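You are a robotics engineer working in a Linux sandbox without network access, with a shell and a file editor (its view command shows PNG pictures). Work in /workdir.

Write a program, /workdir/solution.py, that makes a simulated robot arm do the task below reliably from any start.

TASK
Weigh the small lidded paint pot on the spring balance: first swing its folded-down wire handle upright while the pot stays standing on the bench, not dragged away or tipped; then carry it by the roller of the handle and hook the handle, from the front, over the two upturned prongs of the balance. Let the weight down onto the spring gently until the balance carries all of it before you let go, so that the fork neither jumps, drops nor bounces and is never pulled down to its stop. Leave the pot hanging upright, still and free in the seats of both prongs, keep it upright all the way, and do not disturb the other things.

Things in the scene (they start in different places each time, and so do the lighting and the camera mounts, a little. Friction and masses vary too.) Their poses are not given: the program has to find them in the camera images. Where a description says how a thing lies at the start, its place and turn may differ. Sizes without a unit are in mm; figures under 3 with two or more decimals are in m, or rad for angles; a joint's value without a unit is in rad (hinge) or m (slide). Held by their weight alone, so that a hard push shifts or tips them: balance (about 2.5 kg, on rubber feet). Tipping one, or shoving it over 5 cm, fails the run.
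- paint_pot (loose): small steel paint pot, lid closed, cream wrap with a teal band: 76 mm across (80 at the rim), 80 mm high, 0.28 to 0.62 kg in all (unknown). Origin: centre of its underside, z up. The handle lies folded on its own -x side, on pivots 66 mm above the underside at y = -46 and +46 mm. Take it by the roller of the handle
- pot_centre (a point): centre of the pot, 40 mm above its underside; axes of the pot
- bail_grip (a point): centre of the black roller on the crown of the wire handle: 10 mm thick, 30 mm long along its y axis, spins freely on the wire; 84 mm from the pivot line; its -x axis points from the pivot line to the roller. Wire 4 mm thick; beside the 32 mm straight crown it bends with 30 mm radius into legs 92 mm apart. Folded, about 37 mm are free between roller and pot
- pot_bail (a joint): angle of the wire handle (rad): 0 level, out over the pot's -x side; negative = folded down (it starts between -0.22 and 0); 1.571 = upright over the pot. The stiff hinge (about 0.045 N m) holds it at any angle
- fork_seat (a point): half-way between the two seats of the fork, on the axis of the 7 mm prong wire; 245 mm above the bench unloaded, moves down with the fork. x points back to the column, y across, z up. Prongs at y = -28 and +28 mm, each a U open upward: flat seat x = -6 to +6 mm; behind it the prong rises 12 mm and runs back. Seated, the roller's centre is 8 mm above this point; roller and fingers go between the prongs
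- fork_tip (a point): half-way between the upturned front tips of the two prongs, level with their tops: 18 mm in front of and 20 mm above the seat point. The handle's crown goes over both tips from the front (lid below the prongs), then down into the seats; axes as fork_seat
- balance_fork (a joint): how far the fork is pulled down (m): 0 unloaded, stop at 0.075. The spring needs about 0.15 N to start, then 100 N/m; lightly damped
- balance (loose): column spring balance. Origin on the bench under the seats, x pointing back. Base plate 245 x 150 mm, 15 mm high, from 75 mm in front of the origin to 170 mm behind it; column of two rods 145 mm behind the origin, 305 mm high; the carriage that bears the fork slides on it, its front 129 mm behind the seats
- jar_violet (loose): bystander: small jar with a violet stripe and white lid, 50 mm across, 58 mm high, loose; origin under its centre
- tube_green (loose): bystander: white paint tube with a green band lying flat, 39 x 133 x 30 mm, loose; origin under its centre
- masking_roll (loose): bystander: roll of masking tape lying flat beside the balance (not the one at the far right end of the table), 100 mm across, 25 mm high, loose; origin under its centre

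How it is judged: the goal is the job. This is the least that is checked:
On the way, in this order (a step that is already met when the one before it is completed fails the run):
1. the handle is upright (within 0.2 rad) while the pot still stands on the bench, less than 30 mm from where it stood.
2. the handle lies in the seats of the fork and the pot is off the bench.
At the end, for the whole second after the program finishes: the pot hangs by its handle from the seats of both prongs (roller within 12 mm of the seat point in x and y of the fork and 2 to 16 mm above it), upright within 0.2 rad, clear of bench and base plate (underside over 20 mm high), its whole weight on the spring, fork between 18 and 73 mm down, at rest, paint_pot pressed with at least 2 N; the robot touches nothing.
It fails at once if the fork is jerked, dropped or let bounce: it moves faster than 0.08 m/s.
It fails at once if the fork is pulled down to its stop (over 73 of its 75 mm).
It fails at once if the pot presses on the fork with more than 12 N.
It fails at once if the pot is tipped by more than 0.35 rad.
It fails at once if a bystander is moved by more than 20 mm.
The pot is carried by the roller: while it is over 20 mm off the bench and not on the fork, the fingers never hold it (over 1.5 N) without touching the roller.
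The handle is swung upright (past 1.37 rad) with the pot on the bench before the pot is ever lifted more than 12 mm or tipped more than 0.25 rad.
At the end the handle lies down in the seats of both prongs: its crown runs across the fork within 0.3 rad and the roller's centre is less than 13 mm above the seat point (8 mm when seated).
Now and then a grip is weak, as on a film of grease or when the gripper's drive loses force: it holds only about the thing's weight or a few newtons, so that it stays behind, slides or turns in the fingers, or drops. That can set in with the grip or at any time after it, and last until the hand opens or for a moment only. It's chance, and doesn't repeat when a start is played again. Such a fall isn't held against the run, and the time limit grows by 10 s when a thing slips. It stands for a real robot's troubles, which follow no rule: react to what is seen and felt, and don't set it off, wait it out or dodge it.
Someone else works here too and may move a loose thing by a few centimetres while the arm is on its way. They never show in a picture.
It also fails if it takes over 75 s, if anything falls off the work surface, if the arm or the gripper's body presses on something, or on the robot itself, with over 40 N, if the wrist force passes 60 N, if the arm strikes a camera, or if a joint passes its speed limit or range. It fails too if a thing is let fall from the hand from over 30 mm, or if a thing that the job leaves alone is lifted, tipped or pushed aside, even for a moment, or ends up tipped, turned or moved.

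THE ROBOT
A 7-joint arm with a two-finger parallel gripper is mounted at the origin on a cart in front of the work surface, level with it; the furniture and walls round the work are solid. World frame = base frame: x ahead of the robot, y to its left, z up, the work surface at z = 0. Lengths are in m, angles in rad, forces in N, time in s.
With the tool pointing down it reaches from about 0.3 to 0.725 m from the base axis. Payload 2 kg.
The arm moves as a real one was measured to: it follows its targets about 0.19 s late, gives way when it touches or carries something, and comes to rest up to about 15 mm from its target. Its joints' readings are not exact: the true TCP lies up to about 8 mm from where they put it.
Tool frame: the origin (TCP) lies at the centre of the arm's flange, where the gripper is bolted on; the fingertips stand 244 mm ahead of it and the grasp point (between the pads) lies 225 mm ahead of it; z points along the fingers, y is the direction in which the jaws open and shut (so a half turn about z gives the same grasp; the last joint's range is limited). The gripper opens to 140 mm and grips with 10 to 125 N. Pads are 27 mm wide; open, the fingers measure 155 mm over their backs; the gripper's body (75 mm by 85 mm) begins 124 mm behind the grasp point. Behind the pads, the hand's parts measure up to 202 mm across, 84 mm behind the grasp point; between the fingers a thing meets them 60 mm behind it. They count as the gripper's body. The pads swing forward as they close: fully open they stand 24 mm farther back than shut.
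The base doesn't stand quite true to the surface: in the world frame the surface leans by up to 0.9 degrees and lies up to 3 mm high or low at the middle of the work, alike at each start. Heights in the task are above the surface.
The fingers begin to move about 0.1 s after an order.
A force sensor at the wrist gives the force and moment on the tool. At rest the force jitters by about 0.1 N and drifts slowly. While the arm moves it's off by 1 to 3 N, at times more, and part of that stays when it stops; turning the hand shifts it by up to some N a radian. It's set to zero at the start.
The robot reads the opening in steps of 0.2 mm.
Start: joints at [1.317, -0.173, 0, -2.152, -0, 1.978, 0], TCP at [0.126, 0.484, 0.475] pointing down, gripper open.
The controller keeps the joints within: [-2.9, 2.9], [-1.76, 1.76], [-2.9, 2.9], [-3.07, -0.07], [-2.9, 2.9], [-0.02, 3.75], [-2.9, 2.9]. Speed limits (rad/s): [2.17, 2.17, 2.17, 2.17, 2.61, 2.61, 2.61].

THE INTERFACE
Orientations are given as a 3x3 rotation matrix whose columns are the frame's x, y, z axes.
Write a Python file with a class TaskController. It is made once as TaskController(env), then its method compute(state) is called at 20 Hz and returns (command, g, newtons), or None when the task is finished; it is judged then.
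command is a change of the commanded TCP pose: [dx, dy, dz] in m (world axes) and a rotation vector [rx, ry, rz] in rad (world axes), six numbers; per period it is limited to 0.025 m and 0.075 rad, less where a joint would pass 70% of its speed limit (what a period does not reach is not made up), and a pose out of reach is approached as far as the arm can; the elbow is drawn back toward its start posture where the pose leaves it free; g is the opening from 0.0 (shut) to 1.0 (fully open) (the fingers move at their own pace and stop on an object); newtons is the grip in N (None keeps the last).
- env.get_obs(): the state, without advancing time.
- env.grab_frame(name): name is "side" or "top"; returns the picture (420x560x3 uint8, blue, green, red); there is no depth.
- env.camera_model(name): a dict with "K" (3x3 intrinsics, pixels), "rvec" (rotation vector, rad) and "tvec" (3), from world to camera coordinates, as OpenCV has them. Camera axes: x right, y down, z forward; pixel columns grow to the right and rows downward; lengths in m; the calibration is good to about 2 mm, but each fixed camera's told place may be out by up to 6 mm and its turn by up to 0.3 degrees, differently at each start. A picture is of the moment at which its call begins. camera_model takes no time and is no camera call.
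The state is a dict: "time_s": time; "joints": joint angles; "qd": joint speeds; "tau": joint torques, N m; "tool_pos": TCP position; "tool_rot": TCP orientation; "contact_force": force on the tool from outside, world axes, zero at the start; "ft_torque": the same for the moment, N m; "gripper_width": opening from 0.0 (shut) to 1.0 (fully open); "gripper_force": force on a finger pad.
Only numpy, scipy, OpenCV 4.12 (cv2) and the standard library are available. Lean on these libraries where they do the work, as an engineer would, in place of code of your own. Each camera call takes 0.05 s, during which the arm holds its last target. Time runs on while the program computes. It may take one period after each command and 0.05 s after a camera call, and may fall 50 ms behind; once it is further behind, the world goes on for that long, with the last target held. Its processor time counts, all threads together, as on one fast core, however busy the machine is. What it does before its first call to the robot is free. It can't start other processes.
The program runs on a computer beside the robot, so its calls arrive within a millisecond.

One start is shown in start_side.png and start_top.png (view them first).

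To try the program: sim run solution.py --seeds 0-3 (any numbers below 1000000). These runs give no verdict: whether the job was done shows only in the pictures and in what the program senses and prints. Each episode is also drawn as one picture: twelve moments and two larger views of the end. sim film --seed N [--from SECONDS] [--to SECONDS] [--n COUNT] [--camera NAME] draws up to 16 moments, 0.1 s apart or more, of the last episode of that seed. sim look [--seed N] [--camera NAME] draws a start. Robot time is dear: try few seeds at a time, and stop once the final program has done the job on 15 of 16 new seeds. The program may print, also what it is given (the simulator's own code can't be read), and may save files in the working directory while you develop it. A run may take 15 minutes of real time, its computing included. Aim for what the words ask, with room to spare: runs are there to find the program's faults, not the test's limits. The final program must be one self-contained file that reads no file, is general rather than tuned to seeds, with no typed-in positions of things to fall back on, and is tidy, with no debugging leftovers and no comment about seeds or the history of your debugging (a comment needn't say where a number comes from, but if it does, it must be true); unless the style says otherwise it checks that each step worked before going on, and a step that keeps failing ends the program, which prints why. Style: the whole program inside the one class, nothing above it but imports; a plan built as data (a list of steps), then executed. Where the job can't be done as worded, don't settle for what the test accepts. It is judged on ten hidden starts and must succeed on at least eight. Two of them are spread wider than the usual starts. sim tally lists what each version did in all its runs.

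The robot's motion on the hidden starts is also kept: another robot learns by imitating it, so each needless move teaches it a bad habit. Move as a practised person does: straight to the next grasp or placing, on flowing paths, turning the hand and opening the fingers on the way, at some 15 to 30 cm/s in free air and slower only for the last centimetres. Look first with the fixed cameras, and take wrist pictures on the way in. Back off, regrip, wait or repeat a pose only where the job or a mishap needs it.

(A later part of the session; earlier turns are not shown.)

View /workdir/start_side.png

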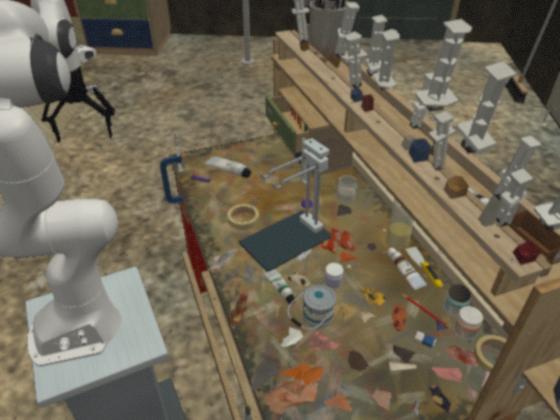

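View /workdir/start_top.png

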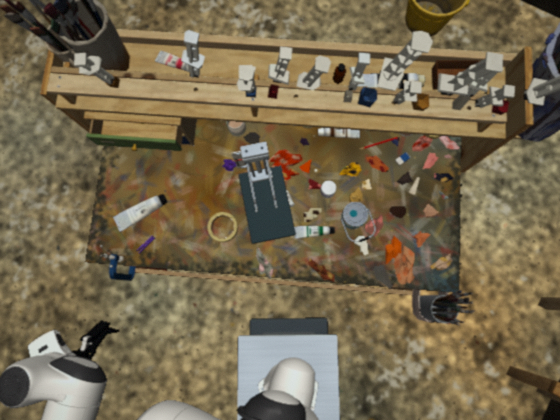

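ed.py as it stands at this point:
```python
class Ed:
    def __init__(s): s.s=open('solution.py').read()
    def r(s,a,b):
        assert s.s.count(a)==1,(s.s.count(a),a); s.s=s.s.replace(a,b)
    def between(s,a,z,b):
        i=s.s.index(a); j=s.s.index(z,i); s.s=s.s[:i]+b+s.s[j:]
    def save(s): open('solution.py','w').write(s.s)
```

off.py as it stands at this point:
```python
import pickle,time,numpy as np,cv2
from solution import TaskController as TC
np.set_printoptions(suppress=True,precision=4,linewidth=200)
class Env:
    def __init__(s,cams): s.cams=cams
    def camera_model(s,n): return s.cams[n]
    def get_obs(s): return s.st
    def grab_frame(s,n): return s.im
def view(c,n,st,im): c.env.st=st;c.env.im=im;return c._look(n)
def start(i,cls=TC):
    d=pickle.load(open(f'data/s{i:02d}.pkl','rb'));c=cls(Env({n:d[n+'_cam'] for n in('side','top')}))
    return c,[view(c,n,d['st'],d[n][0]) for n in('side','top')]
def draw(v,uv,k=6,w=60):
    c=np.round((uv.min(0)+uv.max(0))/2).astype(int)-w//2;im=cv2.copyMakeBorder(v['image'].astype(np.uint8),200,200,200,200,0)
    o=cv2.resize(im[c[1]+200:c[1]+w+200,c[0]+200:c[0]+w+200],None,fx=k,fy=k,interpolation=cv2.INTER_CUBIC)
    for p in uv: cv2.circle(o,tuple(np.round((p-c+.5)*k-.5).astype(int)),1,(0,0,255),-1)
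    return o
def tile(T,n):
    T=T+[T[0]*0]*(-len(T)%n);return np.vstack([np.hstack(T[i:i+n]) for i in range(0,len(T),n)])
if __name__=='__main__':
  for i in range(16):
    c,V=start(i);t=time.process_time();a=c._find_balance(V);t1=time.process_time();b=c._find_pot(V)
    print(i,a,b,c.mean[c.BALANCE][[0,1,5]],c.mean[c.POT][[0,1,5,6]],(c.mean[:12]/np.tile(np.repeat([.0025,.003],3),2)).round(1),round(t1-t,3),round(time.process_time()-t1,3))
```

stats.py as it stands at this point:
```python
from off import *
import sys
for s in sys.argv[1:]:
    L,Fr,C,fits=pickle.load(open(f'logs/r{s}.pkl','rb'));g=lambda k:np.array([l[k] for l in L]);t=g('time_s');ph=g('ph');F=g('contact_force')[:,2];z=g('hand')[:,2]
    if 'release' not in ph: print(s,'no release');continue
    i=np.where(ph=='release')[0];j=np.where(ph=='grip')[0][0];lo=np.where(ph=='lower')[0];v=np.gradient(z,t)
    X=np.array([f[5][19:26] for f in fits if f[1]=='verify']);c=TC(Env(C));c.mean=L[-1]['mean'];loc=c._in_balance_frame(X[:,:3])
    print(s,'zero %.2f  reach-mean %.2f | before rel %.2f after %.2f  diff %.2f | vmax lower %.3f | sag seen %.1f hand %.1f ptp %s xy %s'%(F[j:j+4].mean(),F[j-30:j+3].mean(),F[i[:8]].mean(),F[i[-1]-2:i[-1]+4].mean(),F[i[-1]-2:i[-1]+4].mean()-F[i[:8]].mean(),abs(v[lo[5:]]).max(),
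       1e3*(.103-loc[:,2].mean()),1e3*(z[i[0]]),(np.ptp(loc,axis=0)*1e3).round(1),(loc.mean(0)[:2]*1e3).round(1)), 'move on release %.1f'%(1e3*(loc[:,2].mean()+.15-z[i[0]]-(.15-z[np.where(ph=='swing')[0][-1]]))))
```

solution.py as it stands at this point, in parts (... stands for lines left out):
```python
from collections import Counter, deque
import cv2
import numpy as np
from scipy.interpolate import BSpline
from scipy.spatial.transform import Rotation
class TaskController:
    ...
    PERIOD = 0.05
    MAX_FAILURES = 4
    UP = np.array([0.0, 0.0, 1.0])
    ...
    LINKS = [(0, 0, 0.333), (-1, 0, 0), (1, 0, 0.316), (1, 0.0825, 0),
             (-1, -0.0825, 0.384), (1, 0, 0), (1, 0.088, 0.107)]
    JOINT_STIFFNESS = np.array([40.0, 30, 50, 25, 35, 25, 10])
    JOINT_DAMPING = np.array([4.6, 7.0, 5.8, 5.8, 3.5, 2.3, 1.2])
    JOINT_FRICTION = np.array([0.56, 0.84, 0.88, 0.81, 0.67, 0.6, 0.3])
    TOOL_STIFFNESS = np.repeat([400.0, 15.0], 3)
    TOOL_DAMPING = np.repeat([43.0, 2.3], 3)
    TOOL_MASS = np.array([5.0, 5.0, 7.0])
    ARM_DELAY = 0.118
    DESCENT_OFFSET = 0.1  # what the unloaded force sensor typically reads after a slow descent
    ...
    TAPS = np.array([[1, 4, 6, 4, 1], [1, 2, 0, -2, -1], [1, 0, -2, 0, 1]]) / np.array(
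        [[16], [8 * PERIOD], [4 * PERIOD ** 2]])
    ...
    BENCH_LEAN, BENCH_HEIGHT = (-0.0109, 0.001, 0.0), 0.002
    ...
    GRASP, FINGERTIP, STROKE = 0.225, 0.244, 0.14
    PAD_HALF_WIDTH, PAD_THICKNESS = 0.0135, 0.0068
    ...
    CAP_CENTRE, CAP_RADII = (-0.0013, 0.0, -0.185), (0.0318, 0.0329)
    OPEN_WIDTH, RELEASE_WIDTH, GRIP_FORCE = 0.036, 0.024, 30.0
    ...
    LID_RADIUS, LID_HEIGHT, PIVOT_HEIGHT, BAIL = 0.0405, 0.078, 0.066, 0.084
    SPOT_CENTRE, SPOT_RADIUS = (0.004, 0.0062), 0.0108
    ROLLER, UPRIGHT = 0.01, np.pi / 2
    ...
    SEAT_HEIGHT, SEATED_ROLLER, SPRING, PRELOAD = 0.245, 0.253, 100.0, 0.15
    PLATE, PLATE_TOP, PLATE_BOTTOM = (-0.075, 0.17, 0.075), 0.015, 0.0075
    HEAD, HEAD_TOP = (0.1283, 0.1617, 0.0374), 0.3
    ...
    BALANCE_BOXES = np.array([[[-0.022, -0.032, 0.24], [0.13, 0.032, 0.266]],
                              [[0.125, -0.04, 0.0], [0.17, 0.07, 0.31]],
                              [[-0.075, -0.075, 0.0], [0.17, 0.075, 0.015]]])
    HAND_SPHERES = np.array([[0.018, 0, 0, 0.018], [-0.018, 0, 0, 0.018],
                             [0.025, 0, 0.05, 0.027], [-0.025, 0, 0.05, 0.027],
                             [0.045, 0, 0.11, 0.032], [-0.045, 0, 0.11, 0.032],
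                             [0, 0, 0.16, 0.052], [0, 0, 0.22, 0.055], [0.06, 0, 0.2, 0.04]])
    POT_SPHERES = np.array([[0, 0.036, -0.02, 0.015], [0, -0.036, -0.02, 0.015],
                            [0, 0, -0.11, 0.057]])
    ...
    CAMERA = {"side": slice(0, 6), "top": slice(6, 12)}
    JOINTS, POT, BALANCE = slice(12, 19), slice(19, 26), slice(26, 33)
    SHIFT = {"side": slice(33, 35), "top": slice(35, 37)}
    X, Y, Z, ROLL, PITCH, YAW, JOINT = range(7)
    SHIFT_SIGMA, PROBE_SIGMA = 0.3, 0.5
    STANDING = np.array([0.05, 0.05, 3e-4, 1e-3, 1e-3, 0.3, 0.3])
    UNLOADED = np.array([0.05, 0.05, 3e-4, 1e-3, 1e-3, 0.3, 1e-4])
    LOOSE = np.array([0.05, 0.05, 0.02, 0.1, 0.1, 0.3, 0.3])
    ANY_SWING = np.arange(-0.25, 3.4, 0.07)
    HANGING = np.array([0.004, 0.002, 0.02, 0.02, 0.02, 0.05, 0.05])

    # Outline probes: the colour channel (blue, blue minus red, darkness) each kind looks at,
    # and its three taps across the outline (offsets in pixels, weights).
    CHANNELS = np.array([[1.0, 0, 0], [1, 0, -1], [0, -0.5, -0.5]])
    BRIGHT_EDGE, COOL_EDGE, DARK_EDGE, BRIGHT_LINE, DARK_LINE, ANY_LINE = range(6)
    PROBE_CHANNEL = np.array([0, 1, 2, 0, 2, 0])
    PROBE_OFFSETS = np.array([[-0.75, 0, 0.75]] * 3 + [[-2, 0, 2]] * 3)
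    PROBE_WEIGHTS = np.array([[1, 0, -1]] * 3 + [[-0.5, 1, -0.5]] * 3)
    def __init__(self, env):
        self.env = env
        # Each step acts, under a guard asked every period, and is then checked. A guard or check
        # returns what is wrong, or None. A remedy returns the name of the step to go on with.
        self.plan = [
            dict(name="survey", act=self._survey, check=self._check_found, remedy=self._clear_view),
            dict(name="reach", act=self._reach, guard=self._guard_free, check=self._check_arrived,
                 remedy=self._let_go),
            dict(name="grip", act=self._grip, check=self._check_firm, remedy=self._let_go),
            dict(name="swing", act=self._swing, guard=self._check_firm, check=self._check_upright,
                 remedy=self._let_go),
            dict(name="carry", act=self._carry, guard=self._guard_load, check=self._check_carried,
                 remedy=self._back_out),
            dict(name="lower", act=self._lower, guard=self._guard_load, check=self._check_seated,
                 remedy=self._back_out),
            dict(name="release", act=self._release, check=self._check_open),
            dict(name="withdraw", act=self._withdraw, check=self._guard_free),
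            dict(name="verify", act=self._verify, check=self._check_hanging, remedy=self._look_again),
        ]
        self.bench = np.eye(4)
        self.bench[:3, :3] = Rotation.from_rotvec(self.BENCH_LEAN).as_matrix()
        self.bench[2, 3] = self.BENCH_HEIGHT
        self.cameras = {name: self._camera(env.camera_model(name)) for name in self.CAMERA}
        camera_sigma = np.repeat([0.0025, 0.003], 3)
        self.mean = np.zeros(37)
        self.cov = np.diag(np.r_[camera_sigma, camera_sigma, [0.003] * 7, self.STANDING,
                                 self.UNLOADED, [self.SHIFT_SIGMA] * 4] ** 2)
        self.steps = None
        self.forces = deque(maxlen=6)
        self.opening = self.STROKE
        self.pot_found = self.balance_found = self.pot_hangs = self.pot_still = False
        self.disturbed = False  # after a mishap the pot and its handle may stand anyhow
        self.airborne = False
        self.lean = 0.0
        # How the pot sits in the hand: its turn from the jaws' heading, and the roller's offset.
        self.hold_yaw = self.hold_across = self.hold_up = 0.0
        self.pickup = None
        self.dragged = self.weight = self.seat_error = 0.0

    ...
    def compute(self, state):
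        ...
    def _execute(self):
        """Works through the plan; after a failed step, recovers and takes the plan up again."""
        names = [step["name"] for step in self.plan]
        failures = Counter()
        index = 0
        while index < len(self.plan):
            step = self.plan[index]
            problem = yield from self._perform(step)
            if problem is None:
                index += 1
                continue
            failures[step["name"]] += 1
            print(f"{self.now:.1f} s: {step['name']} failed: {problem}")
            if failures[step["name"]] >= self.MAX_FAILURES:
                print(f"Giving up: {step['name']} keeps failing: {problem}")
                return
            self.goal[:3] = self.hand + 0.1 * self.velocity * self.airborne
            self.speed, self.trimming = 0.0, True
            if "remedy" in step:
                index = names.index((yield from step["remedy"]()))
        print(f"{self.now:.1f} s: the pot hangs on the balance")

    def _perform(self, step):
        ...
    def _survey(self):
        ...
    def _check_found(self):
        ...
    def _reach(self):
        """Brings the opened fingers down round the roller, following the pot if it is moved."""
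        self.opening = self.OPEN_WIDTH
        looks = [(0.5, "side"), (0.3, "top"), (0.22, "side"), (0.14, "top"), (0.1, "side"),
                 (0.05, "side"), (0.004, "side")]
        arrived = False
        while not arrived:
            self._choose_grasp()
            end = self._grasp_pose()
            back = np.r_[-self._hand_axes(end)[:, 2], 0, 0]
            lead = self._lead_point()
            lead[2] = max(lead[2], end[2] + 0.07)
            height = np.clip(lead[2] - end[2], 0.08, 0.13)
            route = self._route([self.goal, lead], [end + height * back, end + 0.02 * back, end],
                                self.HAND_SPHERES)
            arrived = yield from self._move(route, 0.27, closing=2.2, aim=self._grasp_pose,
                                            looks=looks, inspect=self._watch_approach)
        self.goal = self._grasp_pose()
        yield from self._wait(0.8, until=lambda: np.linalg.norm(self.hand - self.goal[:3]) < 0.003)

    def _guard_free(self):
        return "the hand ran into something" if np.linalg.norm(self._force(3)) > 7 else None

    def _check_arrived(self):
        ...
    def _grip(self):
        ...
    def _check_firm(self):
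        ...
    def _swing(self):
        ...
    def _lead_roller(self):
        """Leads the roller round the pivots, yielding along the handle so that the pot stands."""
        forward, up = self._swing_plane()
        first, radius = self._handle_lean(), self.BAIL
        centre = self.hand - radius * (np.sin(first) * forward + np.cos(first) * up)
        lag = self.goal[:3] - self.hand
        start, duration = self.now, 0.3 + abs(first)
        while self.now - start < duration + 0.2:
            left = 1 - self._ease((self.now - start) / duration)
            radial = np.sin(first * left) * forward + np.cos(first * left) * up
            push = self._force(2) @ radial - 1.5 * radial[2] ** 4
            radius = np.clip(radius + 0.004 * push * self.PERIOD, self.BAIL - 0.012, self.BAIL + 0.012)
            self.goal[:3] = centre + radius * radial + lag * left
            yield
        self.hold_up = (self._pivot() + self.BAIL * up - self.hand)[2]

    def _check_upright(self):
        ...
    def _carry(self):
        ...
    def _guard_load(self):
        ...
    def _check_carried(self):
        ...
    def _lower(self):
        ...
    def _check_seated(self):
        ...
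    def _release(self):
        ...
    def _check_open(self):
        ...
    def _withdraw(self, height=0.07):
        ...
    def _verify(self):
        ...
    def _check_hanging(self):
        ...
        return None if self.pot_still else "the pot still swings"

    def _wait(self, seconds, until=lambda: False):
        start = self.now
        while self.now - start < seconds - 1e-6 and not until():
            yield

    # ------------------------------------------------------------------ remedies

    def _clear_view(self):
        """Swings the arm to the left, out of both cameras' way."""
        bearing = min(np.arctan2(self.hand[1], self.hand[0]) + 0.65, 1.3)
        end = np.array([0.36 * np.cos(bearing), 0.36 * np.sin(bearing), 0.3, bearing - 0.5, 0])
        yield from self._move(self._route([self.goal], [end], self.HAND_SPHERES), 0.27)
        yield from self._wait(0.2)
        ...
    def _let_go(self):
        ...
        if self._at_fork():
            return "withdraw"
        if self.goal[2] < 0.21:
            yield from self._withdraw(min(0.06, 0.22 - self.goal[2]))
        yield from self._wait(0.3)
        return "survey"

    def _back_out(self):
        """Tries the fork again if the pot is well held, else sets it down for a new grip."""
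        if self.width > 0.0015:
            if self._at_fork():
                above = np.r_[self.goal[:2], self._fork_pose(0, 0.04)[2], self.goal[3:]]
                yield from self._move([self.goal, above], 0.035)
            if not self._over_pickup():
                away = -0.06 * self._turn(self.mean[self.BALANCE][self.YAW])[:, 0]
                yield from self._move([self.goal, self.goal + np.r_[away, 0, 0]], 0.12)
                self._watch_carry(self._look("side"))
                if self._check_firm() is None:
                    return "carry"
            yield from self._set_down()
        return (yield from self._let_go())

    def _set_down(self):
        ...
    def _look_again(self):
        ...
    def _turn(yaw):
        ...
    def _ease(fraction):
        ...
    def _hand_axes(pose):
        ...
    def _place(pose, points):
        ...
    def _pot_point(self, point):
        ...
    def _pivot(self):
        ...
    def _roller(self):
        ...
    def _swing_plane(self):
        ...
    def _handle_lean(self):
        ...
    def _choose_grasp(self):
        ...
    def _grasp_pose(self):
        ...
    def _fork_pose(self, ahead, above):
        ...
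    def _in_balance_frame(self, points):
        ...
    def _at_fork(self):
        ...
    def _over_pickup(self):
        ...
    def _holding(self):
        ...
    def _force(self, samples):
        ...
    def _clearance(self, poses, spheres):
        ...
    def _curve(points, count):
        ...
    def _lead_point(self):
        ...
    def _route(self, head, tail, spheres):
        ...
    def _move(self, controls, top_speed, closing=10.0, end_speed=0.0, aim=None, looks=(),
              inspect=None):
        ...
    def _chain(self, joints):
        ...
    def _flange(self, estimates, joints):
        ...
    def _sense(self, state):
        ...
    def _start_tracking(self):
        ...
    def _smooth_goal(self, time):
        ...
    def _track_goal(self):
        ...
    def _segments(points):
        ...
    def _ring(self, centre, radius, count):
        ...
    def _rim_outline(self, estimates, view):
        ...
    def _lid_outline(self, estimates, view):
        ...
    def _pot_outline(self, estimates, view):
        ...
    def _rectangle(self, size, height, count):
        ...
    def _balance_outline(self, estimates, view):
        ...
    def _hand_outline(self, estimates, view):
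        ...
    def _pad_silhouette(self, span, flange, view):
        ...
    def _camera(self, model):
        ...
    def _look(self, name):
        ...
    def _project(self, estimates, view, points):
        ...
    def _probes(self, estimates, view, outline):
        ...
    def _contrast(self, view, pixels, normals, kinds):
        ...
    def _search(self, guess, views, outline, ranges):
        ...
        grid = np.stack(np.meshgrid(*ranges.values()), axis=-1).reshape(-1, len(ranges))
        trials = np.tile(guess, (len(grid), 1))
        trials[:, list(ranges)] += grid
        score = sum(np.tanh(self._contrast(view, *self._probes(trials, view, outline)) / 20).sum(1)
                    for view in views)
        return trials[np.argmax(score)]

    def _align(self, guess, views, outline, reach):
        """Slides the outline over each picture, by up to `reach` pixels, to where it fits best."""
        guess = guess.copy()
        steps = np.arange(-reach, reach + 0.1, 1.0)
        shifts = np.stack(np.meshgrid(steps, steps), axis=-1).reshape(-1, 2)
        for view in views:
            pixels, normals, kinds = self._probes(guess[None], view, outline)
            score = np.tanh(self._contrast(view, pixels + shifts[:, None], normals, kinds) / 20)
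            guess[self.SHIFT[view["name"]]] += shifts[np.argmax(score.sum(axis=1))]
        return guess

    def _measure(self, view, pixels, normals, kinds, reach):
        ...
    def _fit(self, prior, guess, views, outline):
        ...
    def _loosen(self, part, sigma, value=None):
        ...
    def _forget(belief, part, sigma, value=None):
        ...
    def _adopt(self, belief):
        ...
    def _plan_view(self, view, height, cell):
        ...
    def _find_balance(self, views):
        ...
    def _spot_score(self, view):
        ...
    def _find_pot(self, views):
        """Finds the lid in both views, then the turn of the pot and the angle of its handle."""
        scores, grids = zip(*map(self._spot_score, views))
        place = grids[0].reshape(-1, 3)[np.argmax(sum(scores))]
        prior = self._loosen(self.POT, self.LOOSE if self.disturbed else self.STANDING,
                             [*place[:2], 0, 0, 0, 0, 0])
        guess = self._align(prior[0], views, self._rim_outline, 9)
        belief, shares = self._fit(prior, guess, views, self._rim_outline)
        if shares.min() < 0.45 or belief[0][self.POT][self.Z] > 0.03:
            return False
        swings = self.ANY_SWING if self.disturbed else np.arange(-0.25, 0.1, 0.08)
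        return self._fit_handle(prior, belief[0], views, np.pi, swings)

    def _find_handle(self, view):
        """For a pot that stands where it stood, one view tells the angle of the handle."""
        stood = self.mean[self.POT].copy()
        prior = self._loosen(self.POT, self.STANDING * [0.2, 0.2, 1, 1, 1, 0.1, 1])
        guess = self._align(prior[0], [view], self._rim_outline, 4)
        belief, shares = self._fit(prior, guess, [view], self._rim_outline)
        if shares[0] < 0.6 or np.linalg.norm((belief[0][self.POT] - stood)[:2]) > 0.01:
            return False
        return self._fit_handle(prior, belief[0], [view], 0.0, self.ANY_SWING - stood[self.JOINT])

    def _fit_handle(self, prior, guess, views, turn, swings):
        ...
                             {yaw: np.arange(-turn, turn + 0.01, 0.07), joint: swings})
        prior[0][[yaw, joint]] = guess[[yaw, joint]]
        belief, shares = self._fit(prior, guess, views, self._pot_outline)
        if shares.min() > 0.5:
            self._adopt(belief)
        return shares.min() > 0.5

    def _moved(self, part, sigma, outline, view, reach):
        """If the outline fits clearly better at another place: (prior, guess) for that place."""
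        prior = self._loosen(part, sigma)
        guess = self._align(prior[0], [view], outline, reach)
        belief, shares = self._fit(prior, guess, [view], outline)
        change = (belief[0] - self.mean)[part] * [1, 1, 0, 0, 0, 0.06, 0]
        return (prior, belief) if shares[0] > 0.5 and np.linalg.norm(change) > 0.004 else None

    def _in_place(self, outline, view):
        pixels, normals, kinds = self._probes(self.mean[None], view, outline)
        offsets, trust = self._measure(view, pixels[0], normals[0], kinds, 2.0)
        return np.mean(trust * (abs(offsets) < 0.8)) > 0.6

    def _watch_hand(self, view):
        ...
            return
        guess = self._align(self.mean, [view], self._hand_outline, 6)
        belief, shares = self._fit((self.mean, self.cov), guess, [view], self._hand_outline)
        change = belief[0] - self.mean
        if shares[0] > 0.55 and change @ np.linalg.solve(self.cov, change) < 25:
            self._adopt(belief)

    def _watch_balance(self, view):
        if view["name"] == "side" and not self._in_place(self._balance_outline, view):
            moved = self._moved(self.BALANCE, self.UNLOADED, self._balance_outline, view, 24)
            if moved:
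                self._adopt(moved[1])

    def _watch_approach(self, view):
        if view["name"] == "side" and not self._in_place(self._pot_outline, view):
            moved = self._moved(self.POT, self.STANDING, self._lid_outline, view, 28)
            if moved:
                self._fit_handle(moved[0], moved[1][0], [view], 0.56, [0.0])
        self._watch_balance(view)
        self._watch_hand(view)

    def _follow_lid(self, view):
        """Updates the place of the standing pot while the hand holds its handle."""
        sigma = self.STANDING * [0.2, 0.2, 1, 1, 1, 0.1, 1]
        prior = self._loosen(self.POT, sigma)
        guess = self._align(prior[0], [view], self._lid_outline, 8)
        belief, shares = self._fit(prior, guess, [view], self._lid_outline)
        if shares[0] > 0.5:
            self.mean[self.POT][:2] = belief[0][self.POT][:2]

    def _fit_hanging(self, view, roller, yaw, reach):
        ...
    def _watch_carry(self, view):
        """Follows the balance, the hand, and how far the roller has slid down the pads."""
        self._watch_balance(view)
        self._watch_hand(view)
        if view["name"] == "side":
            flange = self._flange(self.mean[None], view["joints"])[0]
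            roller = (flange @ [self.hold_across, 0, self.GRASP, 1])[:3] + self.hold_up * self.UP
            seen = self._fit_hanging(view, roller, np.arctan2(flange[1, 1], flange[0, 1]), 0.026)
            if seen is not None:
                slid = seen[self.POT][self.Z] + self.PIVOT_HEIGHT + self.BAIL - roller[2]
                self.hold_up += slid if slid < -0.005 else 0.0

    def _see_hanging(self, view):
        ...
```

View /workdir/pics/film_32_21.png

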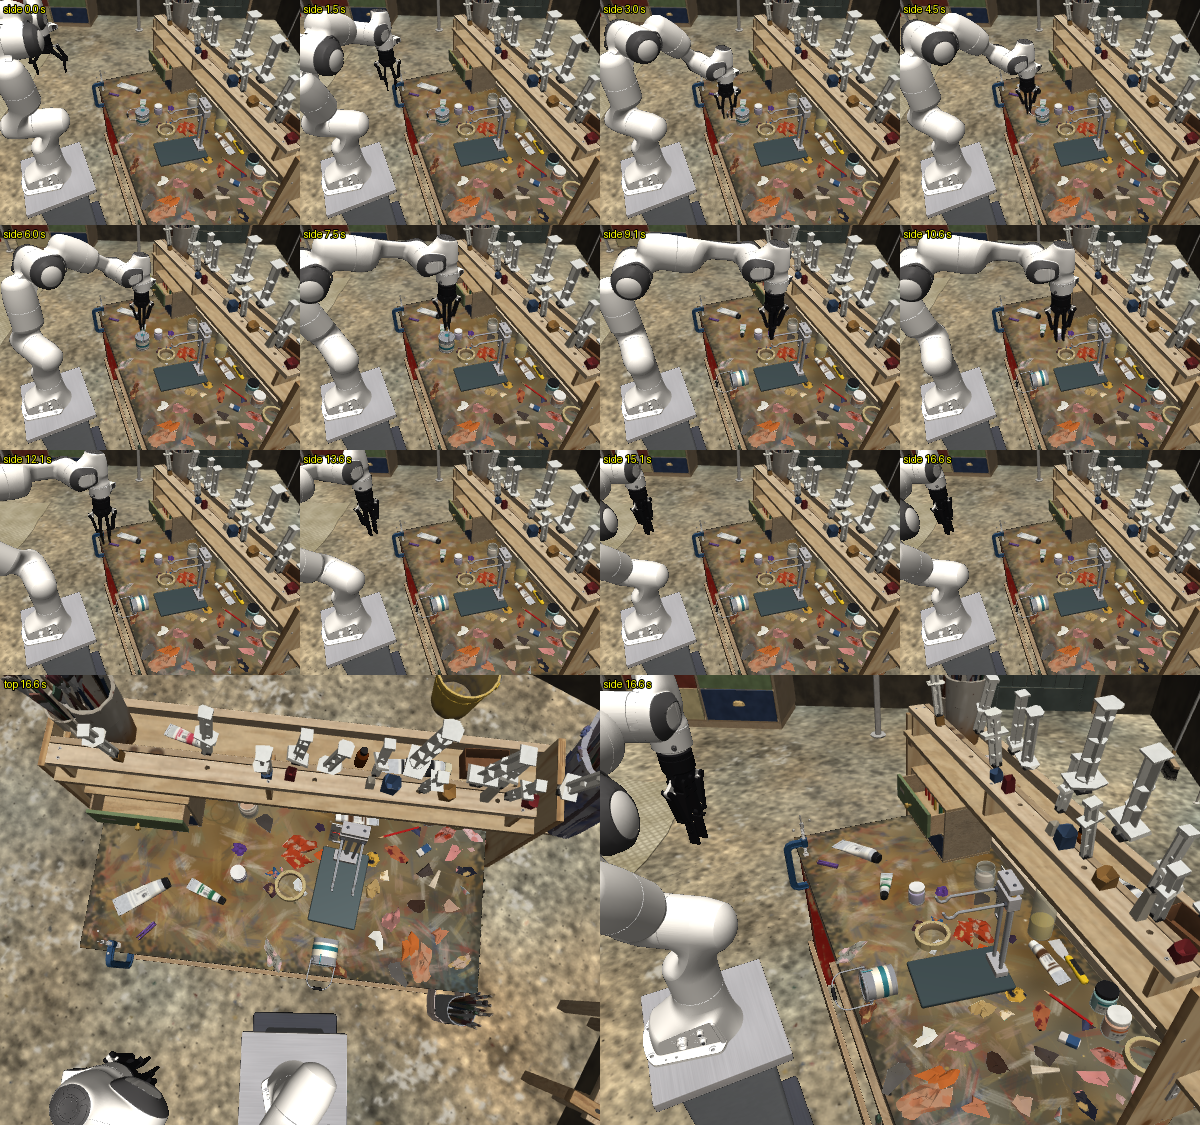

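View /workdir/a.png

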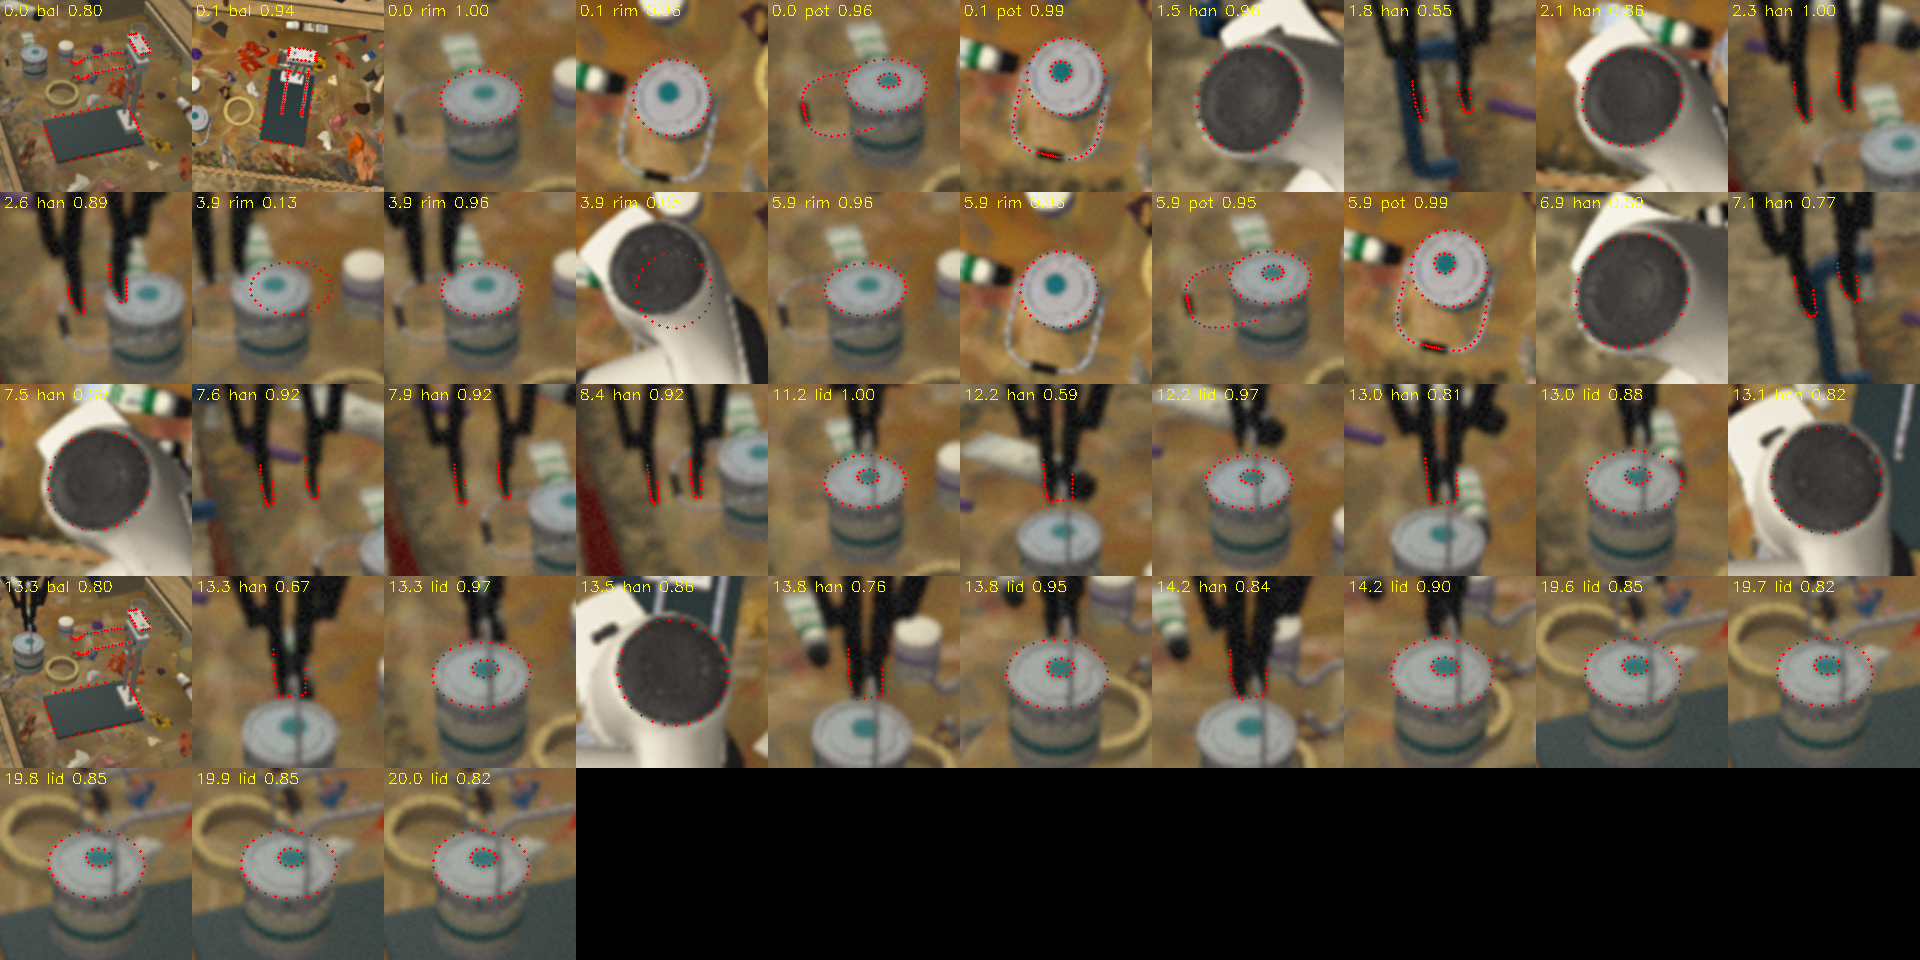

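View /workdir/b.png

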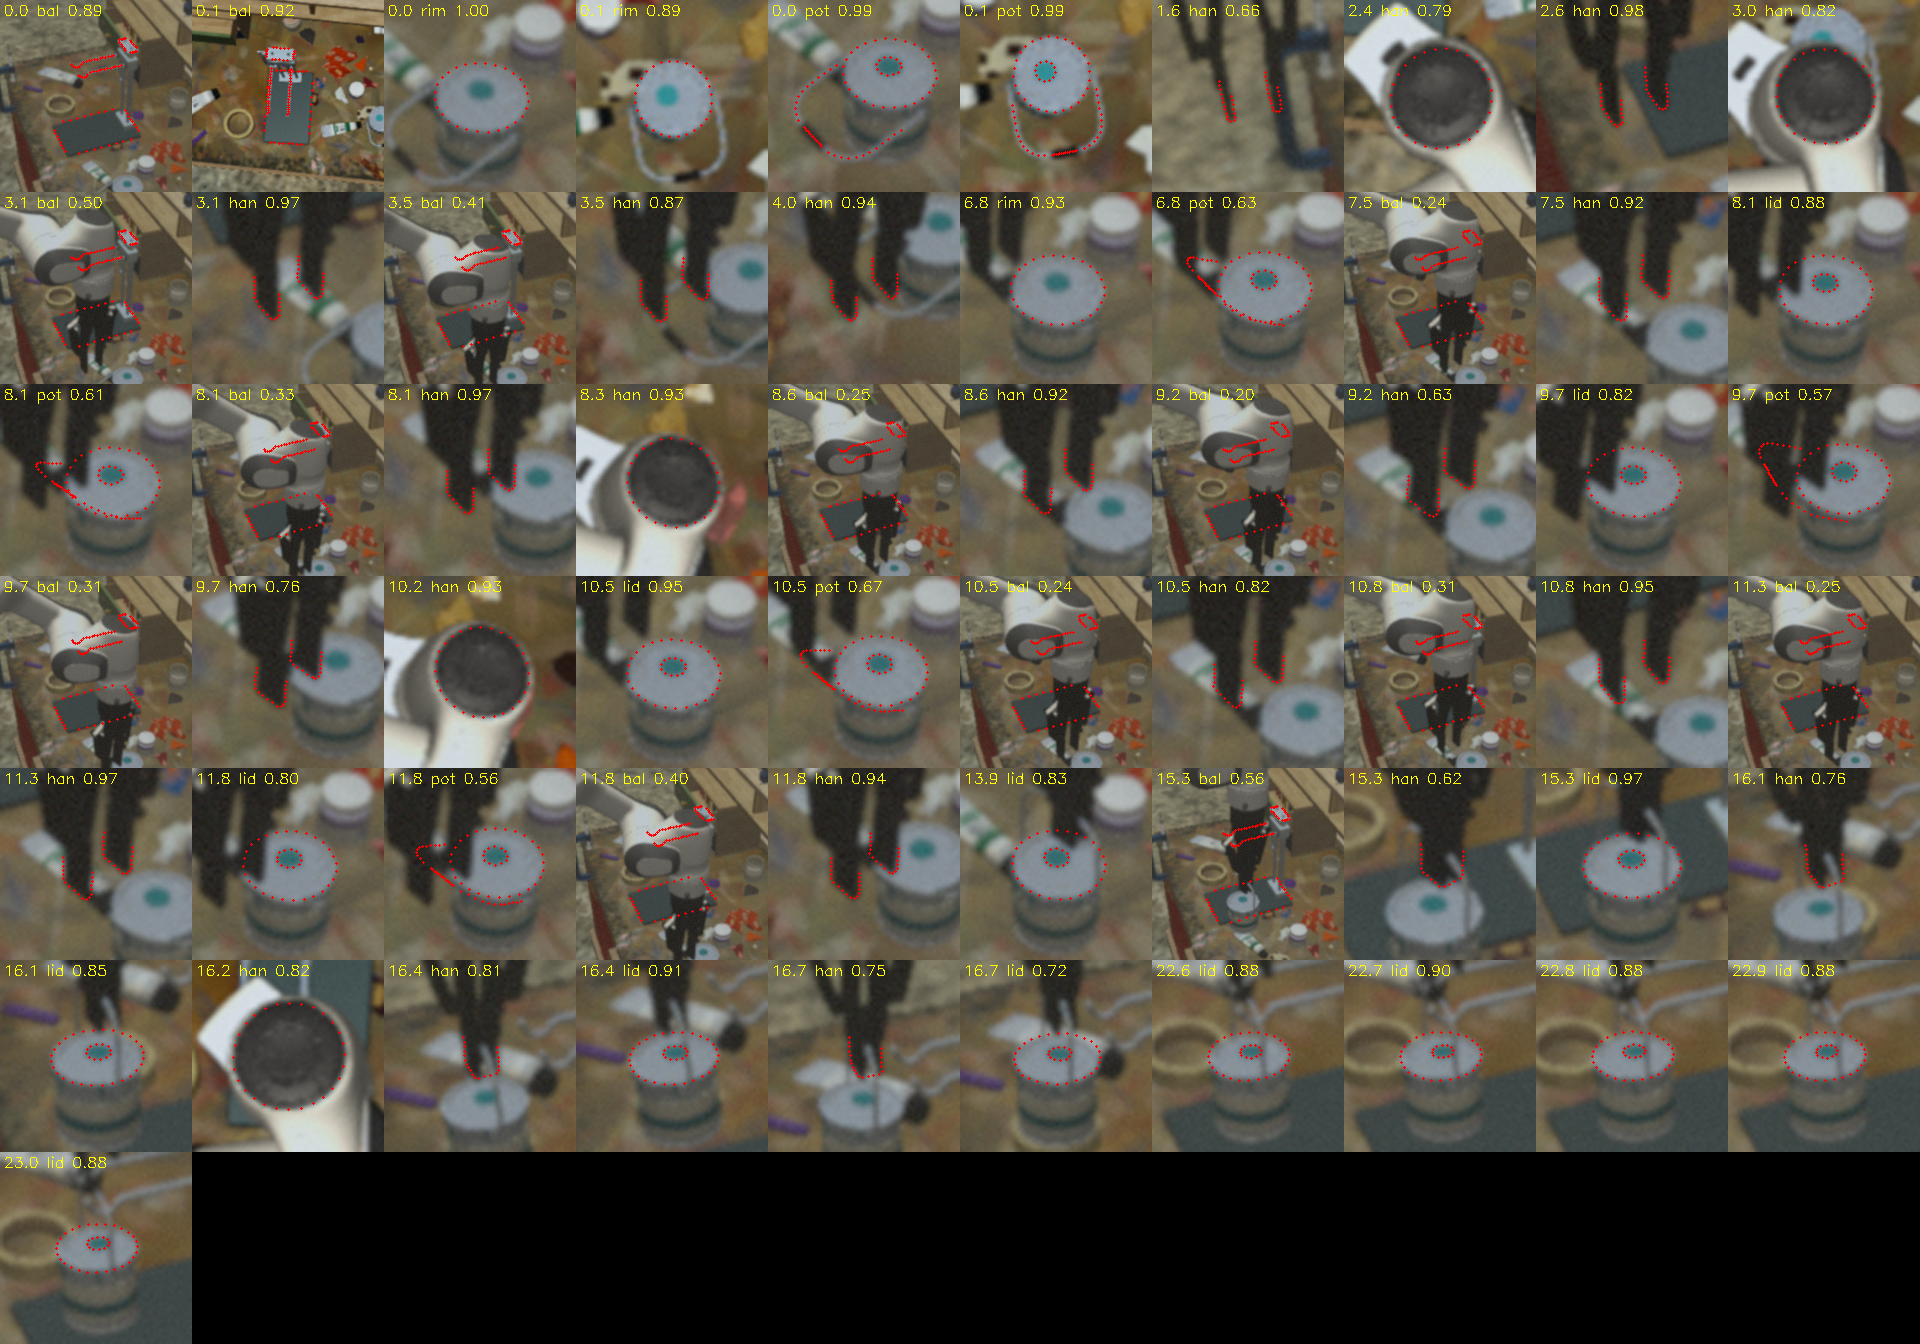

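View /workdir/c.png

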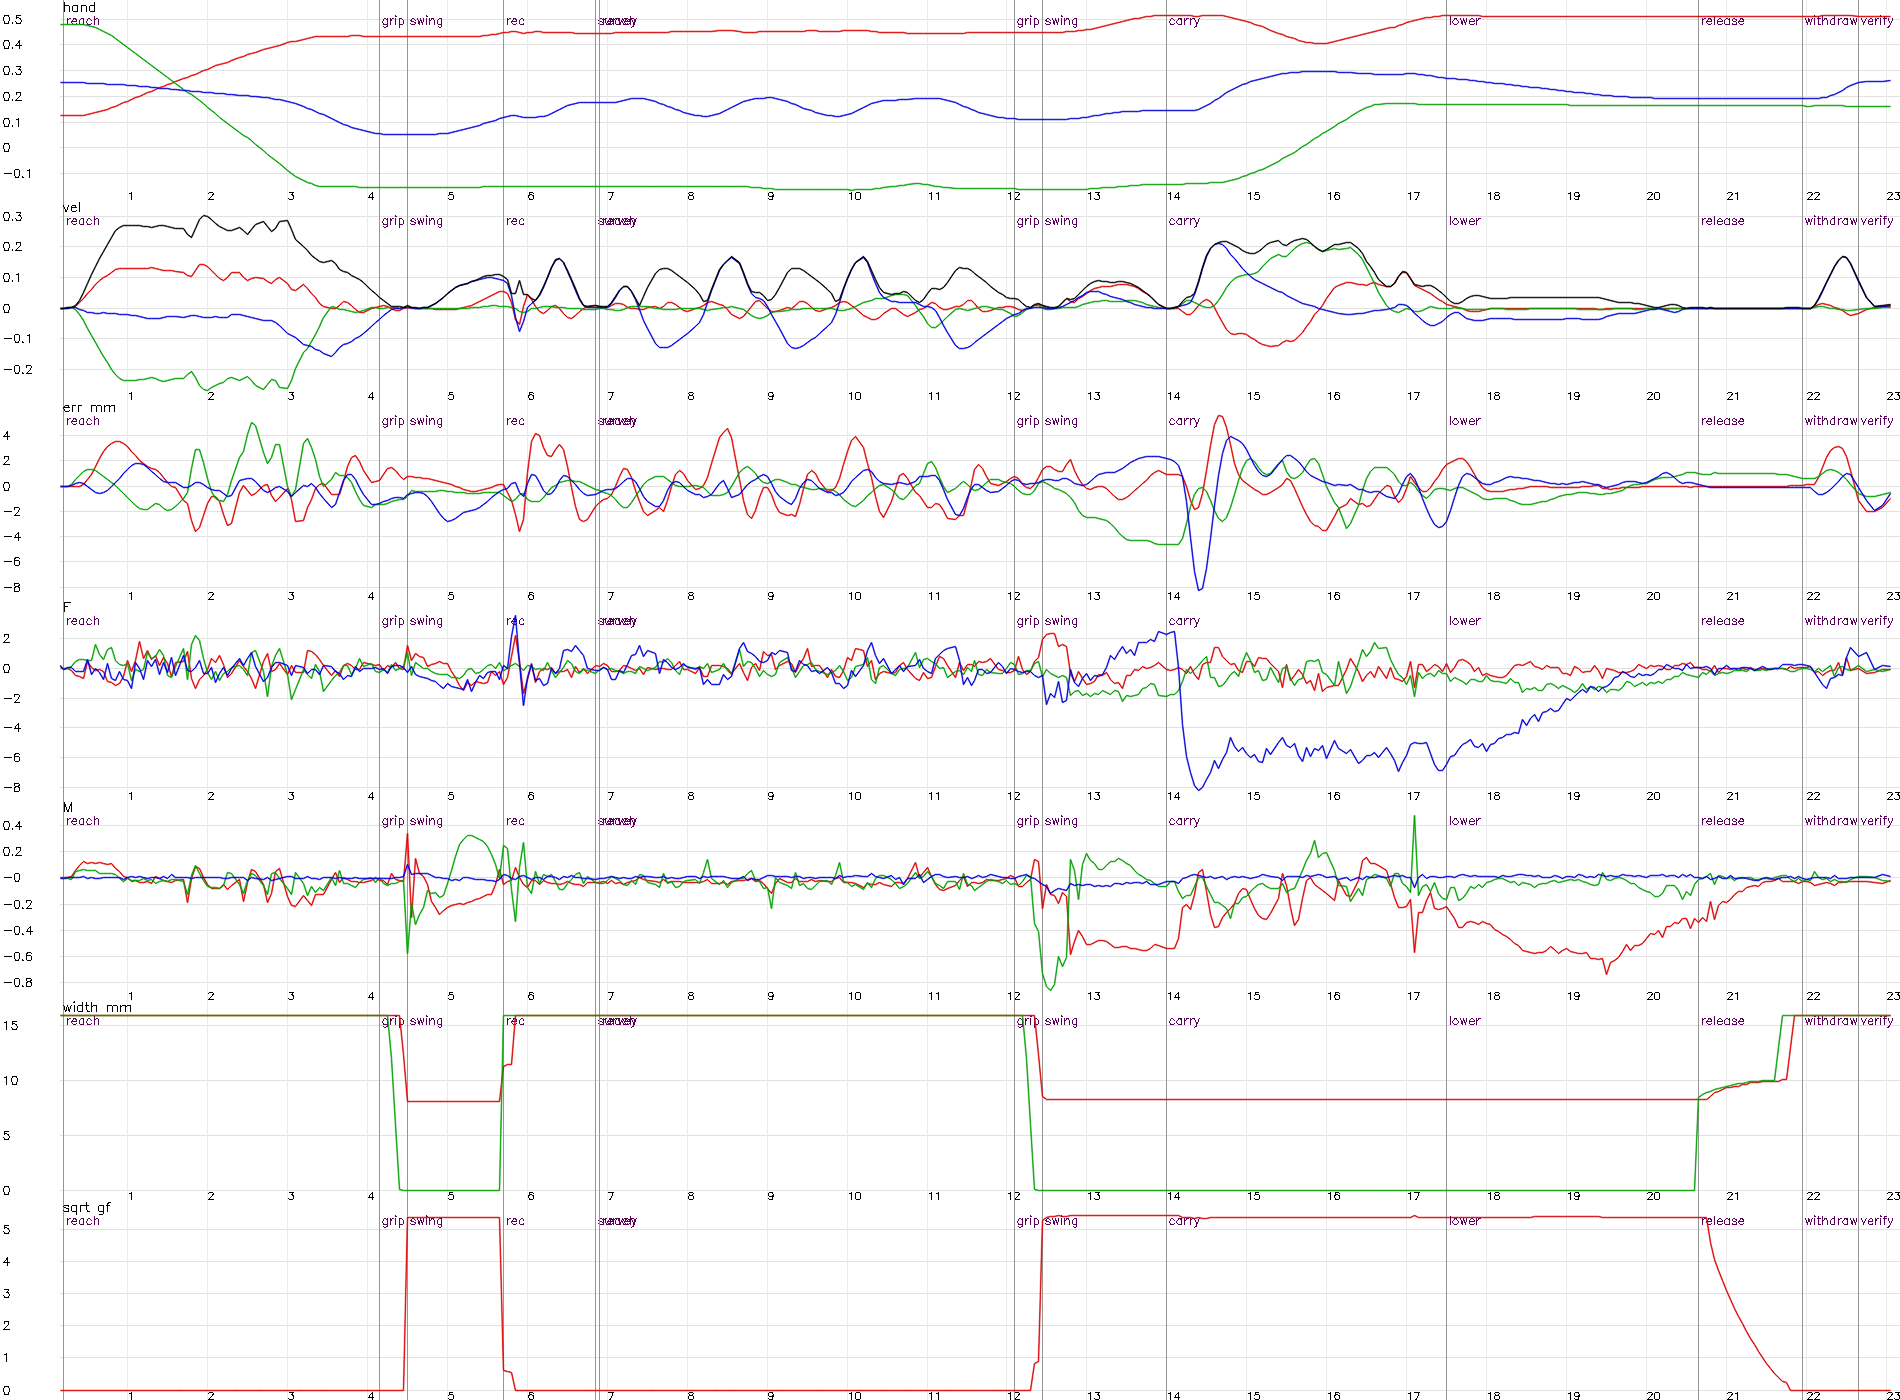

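```bash
cd /workdir; python3 - <<'E'
from ed import Ed
e=Ed()
e.r('''            self.goal[:3] = self.hand + 0.1 * self.velocity * self.airborne
''','''            if self._guard_free():
                self.goal[:3] = self.hand
''')
e.r('''check=self._check_firm, remedy=self._let_go)''','''check=self._check_firm, remedy=self._regrip)''')
e.r('''check=self._check_upright,
                 remedy=self._let_go)''','''check=self._check_upright,
                 remedy=self._regrip)''')
e.r("np.linalg.norm(self._force(3)) > 7","np.linalg.norm(self._force(2)) > 7")
e.r('''            self.goal[:3] = centre + radius * radial + lag * left
''','''            self.goal[:3] = centre + radius * radial + lag * left
            self.mean[self.POT][self.JOINT] = self.UPRIGHT + self._handle_lean() * np.cos(self.hold_yaw)
''')
e.r('''    def _back_out(self):''','''    def _regrip(self):
        """Takes a new grip on the spot if the roller is still between the fingers."""
        if not self._holding():
            return (yield from self._let_go())
        self.airborne, self.opening = False, self.RELEASE_WIDTH
        yield from self._wait(0.2)
        self._follow_lid(self._look("side"))
        yield from self._move([self.goal, self._grasp_pose()], 0.08)
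        yield from self._settle()
        return "grip"

    def _back_out(self):''')
e.r("        return (yield from self._let_go())\n\n    def _set_down","        return (yield from self._regrip())\n\n    def _set_down")
e.r('''        yield from self._wait(0.8, until=lambda: np.linalg.norm(self.hand - self.goal[:3]) < 0.003)
''','''        yield from self._settle()
''')
e.r('''    # ------------------------------------------------------------------ remedies
''','''    def _settle(self):
        yield from self._wait(0.8, until=lambda: np.linalg.norm(self.hand - self.goal[:3]) < 0.003)

    # ------------------------------------------------------------------ remedies
''')
e.r("self.STANDING * [0.2, 0.2, 1, 1, 1, 0.1, 1])\n        guess = self._align(prior[0], [view], self._rim_outline, 4)","self.NUDGED)\n        guess = self._align(prior[0], [view], self._rim_outline, 4)")
e.r("[view], 0.0, self.ANY_SWING - stood[self.JOINT])","[view], 0.0, np.arange(-0.7, 0.4, 0.05))")
e.r("    ANY_SWING = np.arange(-0.25, 3.4, 0.07)\n","    NUDGED = np.array([0.01, 0.01, 3e-4, 1e-3, 1e-3, 0.02, 0.3])\n    MOVED = np.array([0.05, 0.05, 3e-4, 1e-3, 1e-3, 0.3, 0.01])\n")
e.r("self.ANY_SWING if self.disturbed else np.arange(-0.25, 0.1, 0.08)","np.arange(-0.25, 3.4 if self.disturbed else 0.1, 0.08)")
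e.r('''        sigma = self.STANDING * [0.2, 0.2, 1, 1, 1, 0.1, 1]
        prior = self._loosen(self.POT, sigma)
''','''        prior = self._loosen(self.POT, self.NUDGED)
''')
e.between("    def _moved(","    def _in_place",'''    def _moved(self, part, sigma, outline, view):
        """If the outline is now found some way off: (prior, belief) for the new place, else None."""
        if self._in_place(outline, view):
            return None
        prior = self._loosen(part, sigma)
        guess = self._align(prior[0], [view], outline, 30, stride=1.5)
        belief, shares = self._fit(prior, guess, [view], outline)
        far = np.linalg.norm((belief[0] - self.mean)[part][:2]) > 0.006
        return (prior, belief) if far and shares[0] > 0.5 else None

''')
e.r("def _align(self, guess, views, outline, reach):","def _align(self, guess, views, outline, reach, stride=1.0):")
e.r("reach + 0.1, 1.0)","reach + 0.1, stride)")
e.between("    def _watch_balance","        self._watch_balance(view)\n        self._watch_hand(view)\n\n    def _follow_lid",'''    def _watch_balance(self, view):
        moved = view["name"] == "side" and self._moved(
            self.BALANCE, self.UNLOADED, self._balance_outline, view)
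        if moved:
            self._adopt(moved[1])

    def _watch_approach(self, view):
        moved = view["name"] == "side" and self._moved(self.POT, self.MOVED, self._rim_outline, view)
        if moved:
            self._fit_handle(moved[0], moved[1][0], [view], 0.56, [0.0])
''')
e.save()
E
cat > tmove.py <<'E'
from off import *
import sys
from multiprocessing import Pool
def one(s):
    L,Fr,C,fits=pickle.load(open(f'logs/r{s}.pkl','rb'));rng=np.random.default_rng(int(s));o=[]
    c=TC(Env(C));V=[view(c,f[0],f[2],f[3]) for f in Fr];c._find_balance(V[:2]);c._find_pot(V[:2])
    for v,f in zip(V[2:],Fr[2:]):
        if f[1] not in('reach','carry'):
            if f[1]!='swing':break
            continue
        c._watch_hand(v)
        if f[0]!='side':continue
        m,P=c.mean.copy(),c.cov.copy();h=(c._flange(m[None],v['joints'])[0]@[0,0,.225,1])[:3];r0=c._roller();c._watch_hand=lambda v:0
        for k in range(5):
            a=rng.uniform(0,6.3);d=rng.uniform(.015,.055)*(k>0)
            if f[1]=='reach':
                c.mean,c.cov=m.copy(),P.copy();c.mean[c.POT]+=[d*np.cos(a),d*np.sin(a),0,0,0,rng.uniform(-.35,.35)*(k>0),0];t=time.process_time();c._watch_approach(v)
                o.append((s,'pot',k,np.linalg.norm(h-r0),np.linalg.norm(c._roller()-r0),abs(c.mean[24]-m[24]),time.process_time()-t))
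            c.mean,c.cov=m.copy(),P.copy();c.mean[c.BALANCE]+=[d*np.cos(a),d*np.sin(a),0,0,0,rng.uniform(-.15,.15)*(k>0),0];t=time.process_time();c._watch_balance(v)
            o.append((s,'bal'+f[1],k,np.linalg.norm(h[:2]-m[26:28]),np.linalg.norm(c.mean[26:28]-m[26:28]),abs(c.mean[31]-m[31]),time.process_time()-t))
        c.mean,c.cov=m,P;del c._watch_hand
    return o
with Pool(4) as P:O=sum(P.map(one,sys.argv[1:]),[])
for kind in('pot','balreach','balcarry'):
    A=np.array([x[2:] for x in O if x[1]==kind]);m=A[:,0]>0
    print(kind,'false',(A[~m,2]>1e-3).sum(),'/',(~m).sum(),'ok',((A[m,2]<.004)&(A[m,3]<.05)).mean().round(2),'median',np.median(A[m,2:4],0),'tmax',A[:,4].max().round(3))
for x in O:
    if x[1]!='balreach' and (x[4]>.004 or x[5]>.05):print(x[:3],np.array(x[3:6]))
E
OMP_NUM_THREADS=1 python3 tmove.py 0 1 10 14 20 21 22 24 25
```

```text
pot false 0 / 41 ok 1.0 median [0.0004 0.0051] tmax 0.034
balreach false 0 / 41 ok 0.81 median [0.0005 0.0028] tmax 0.033
balcarry false 0 / 29 ok 0.96 median [0.0006 0.0013] tmax 0.026
('1', 'balcarry', 1) [0.2516 0.0483 0.1312]
('1', 'balcarry', 2) [0.2516 0.0216 0.0375]
('1', 'balcarry', 3) [0.2516 0.0427 0.0964]
('1', 'balcarry', 4) [0.2516 0.0152 0.0713]
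('10', 'balcarry', 4) [0.052  0.0465 0.1335]
```

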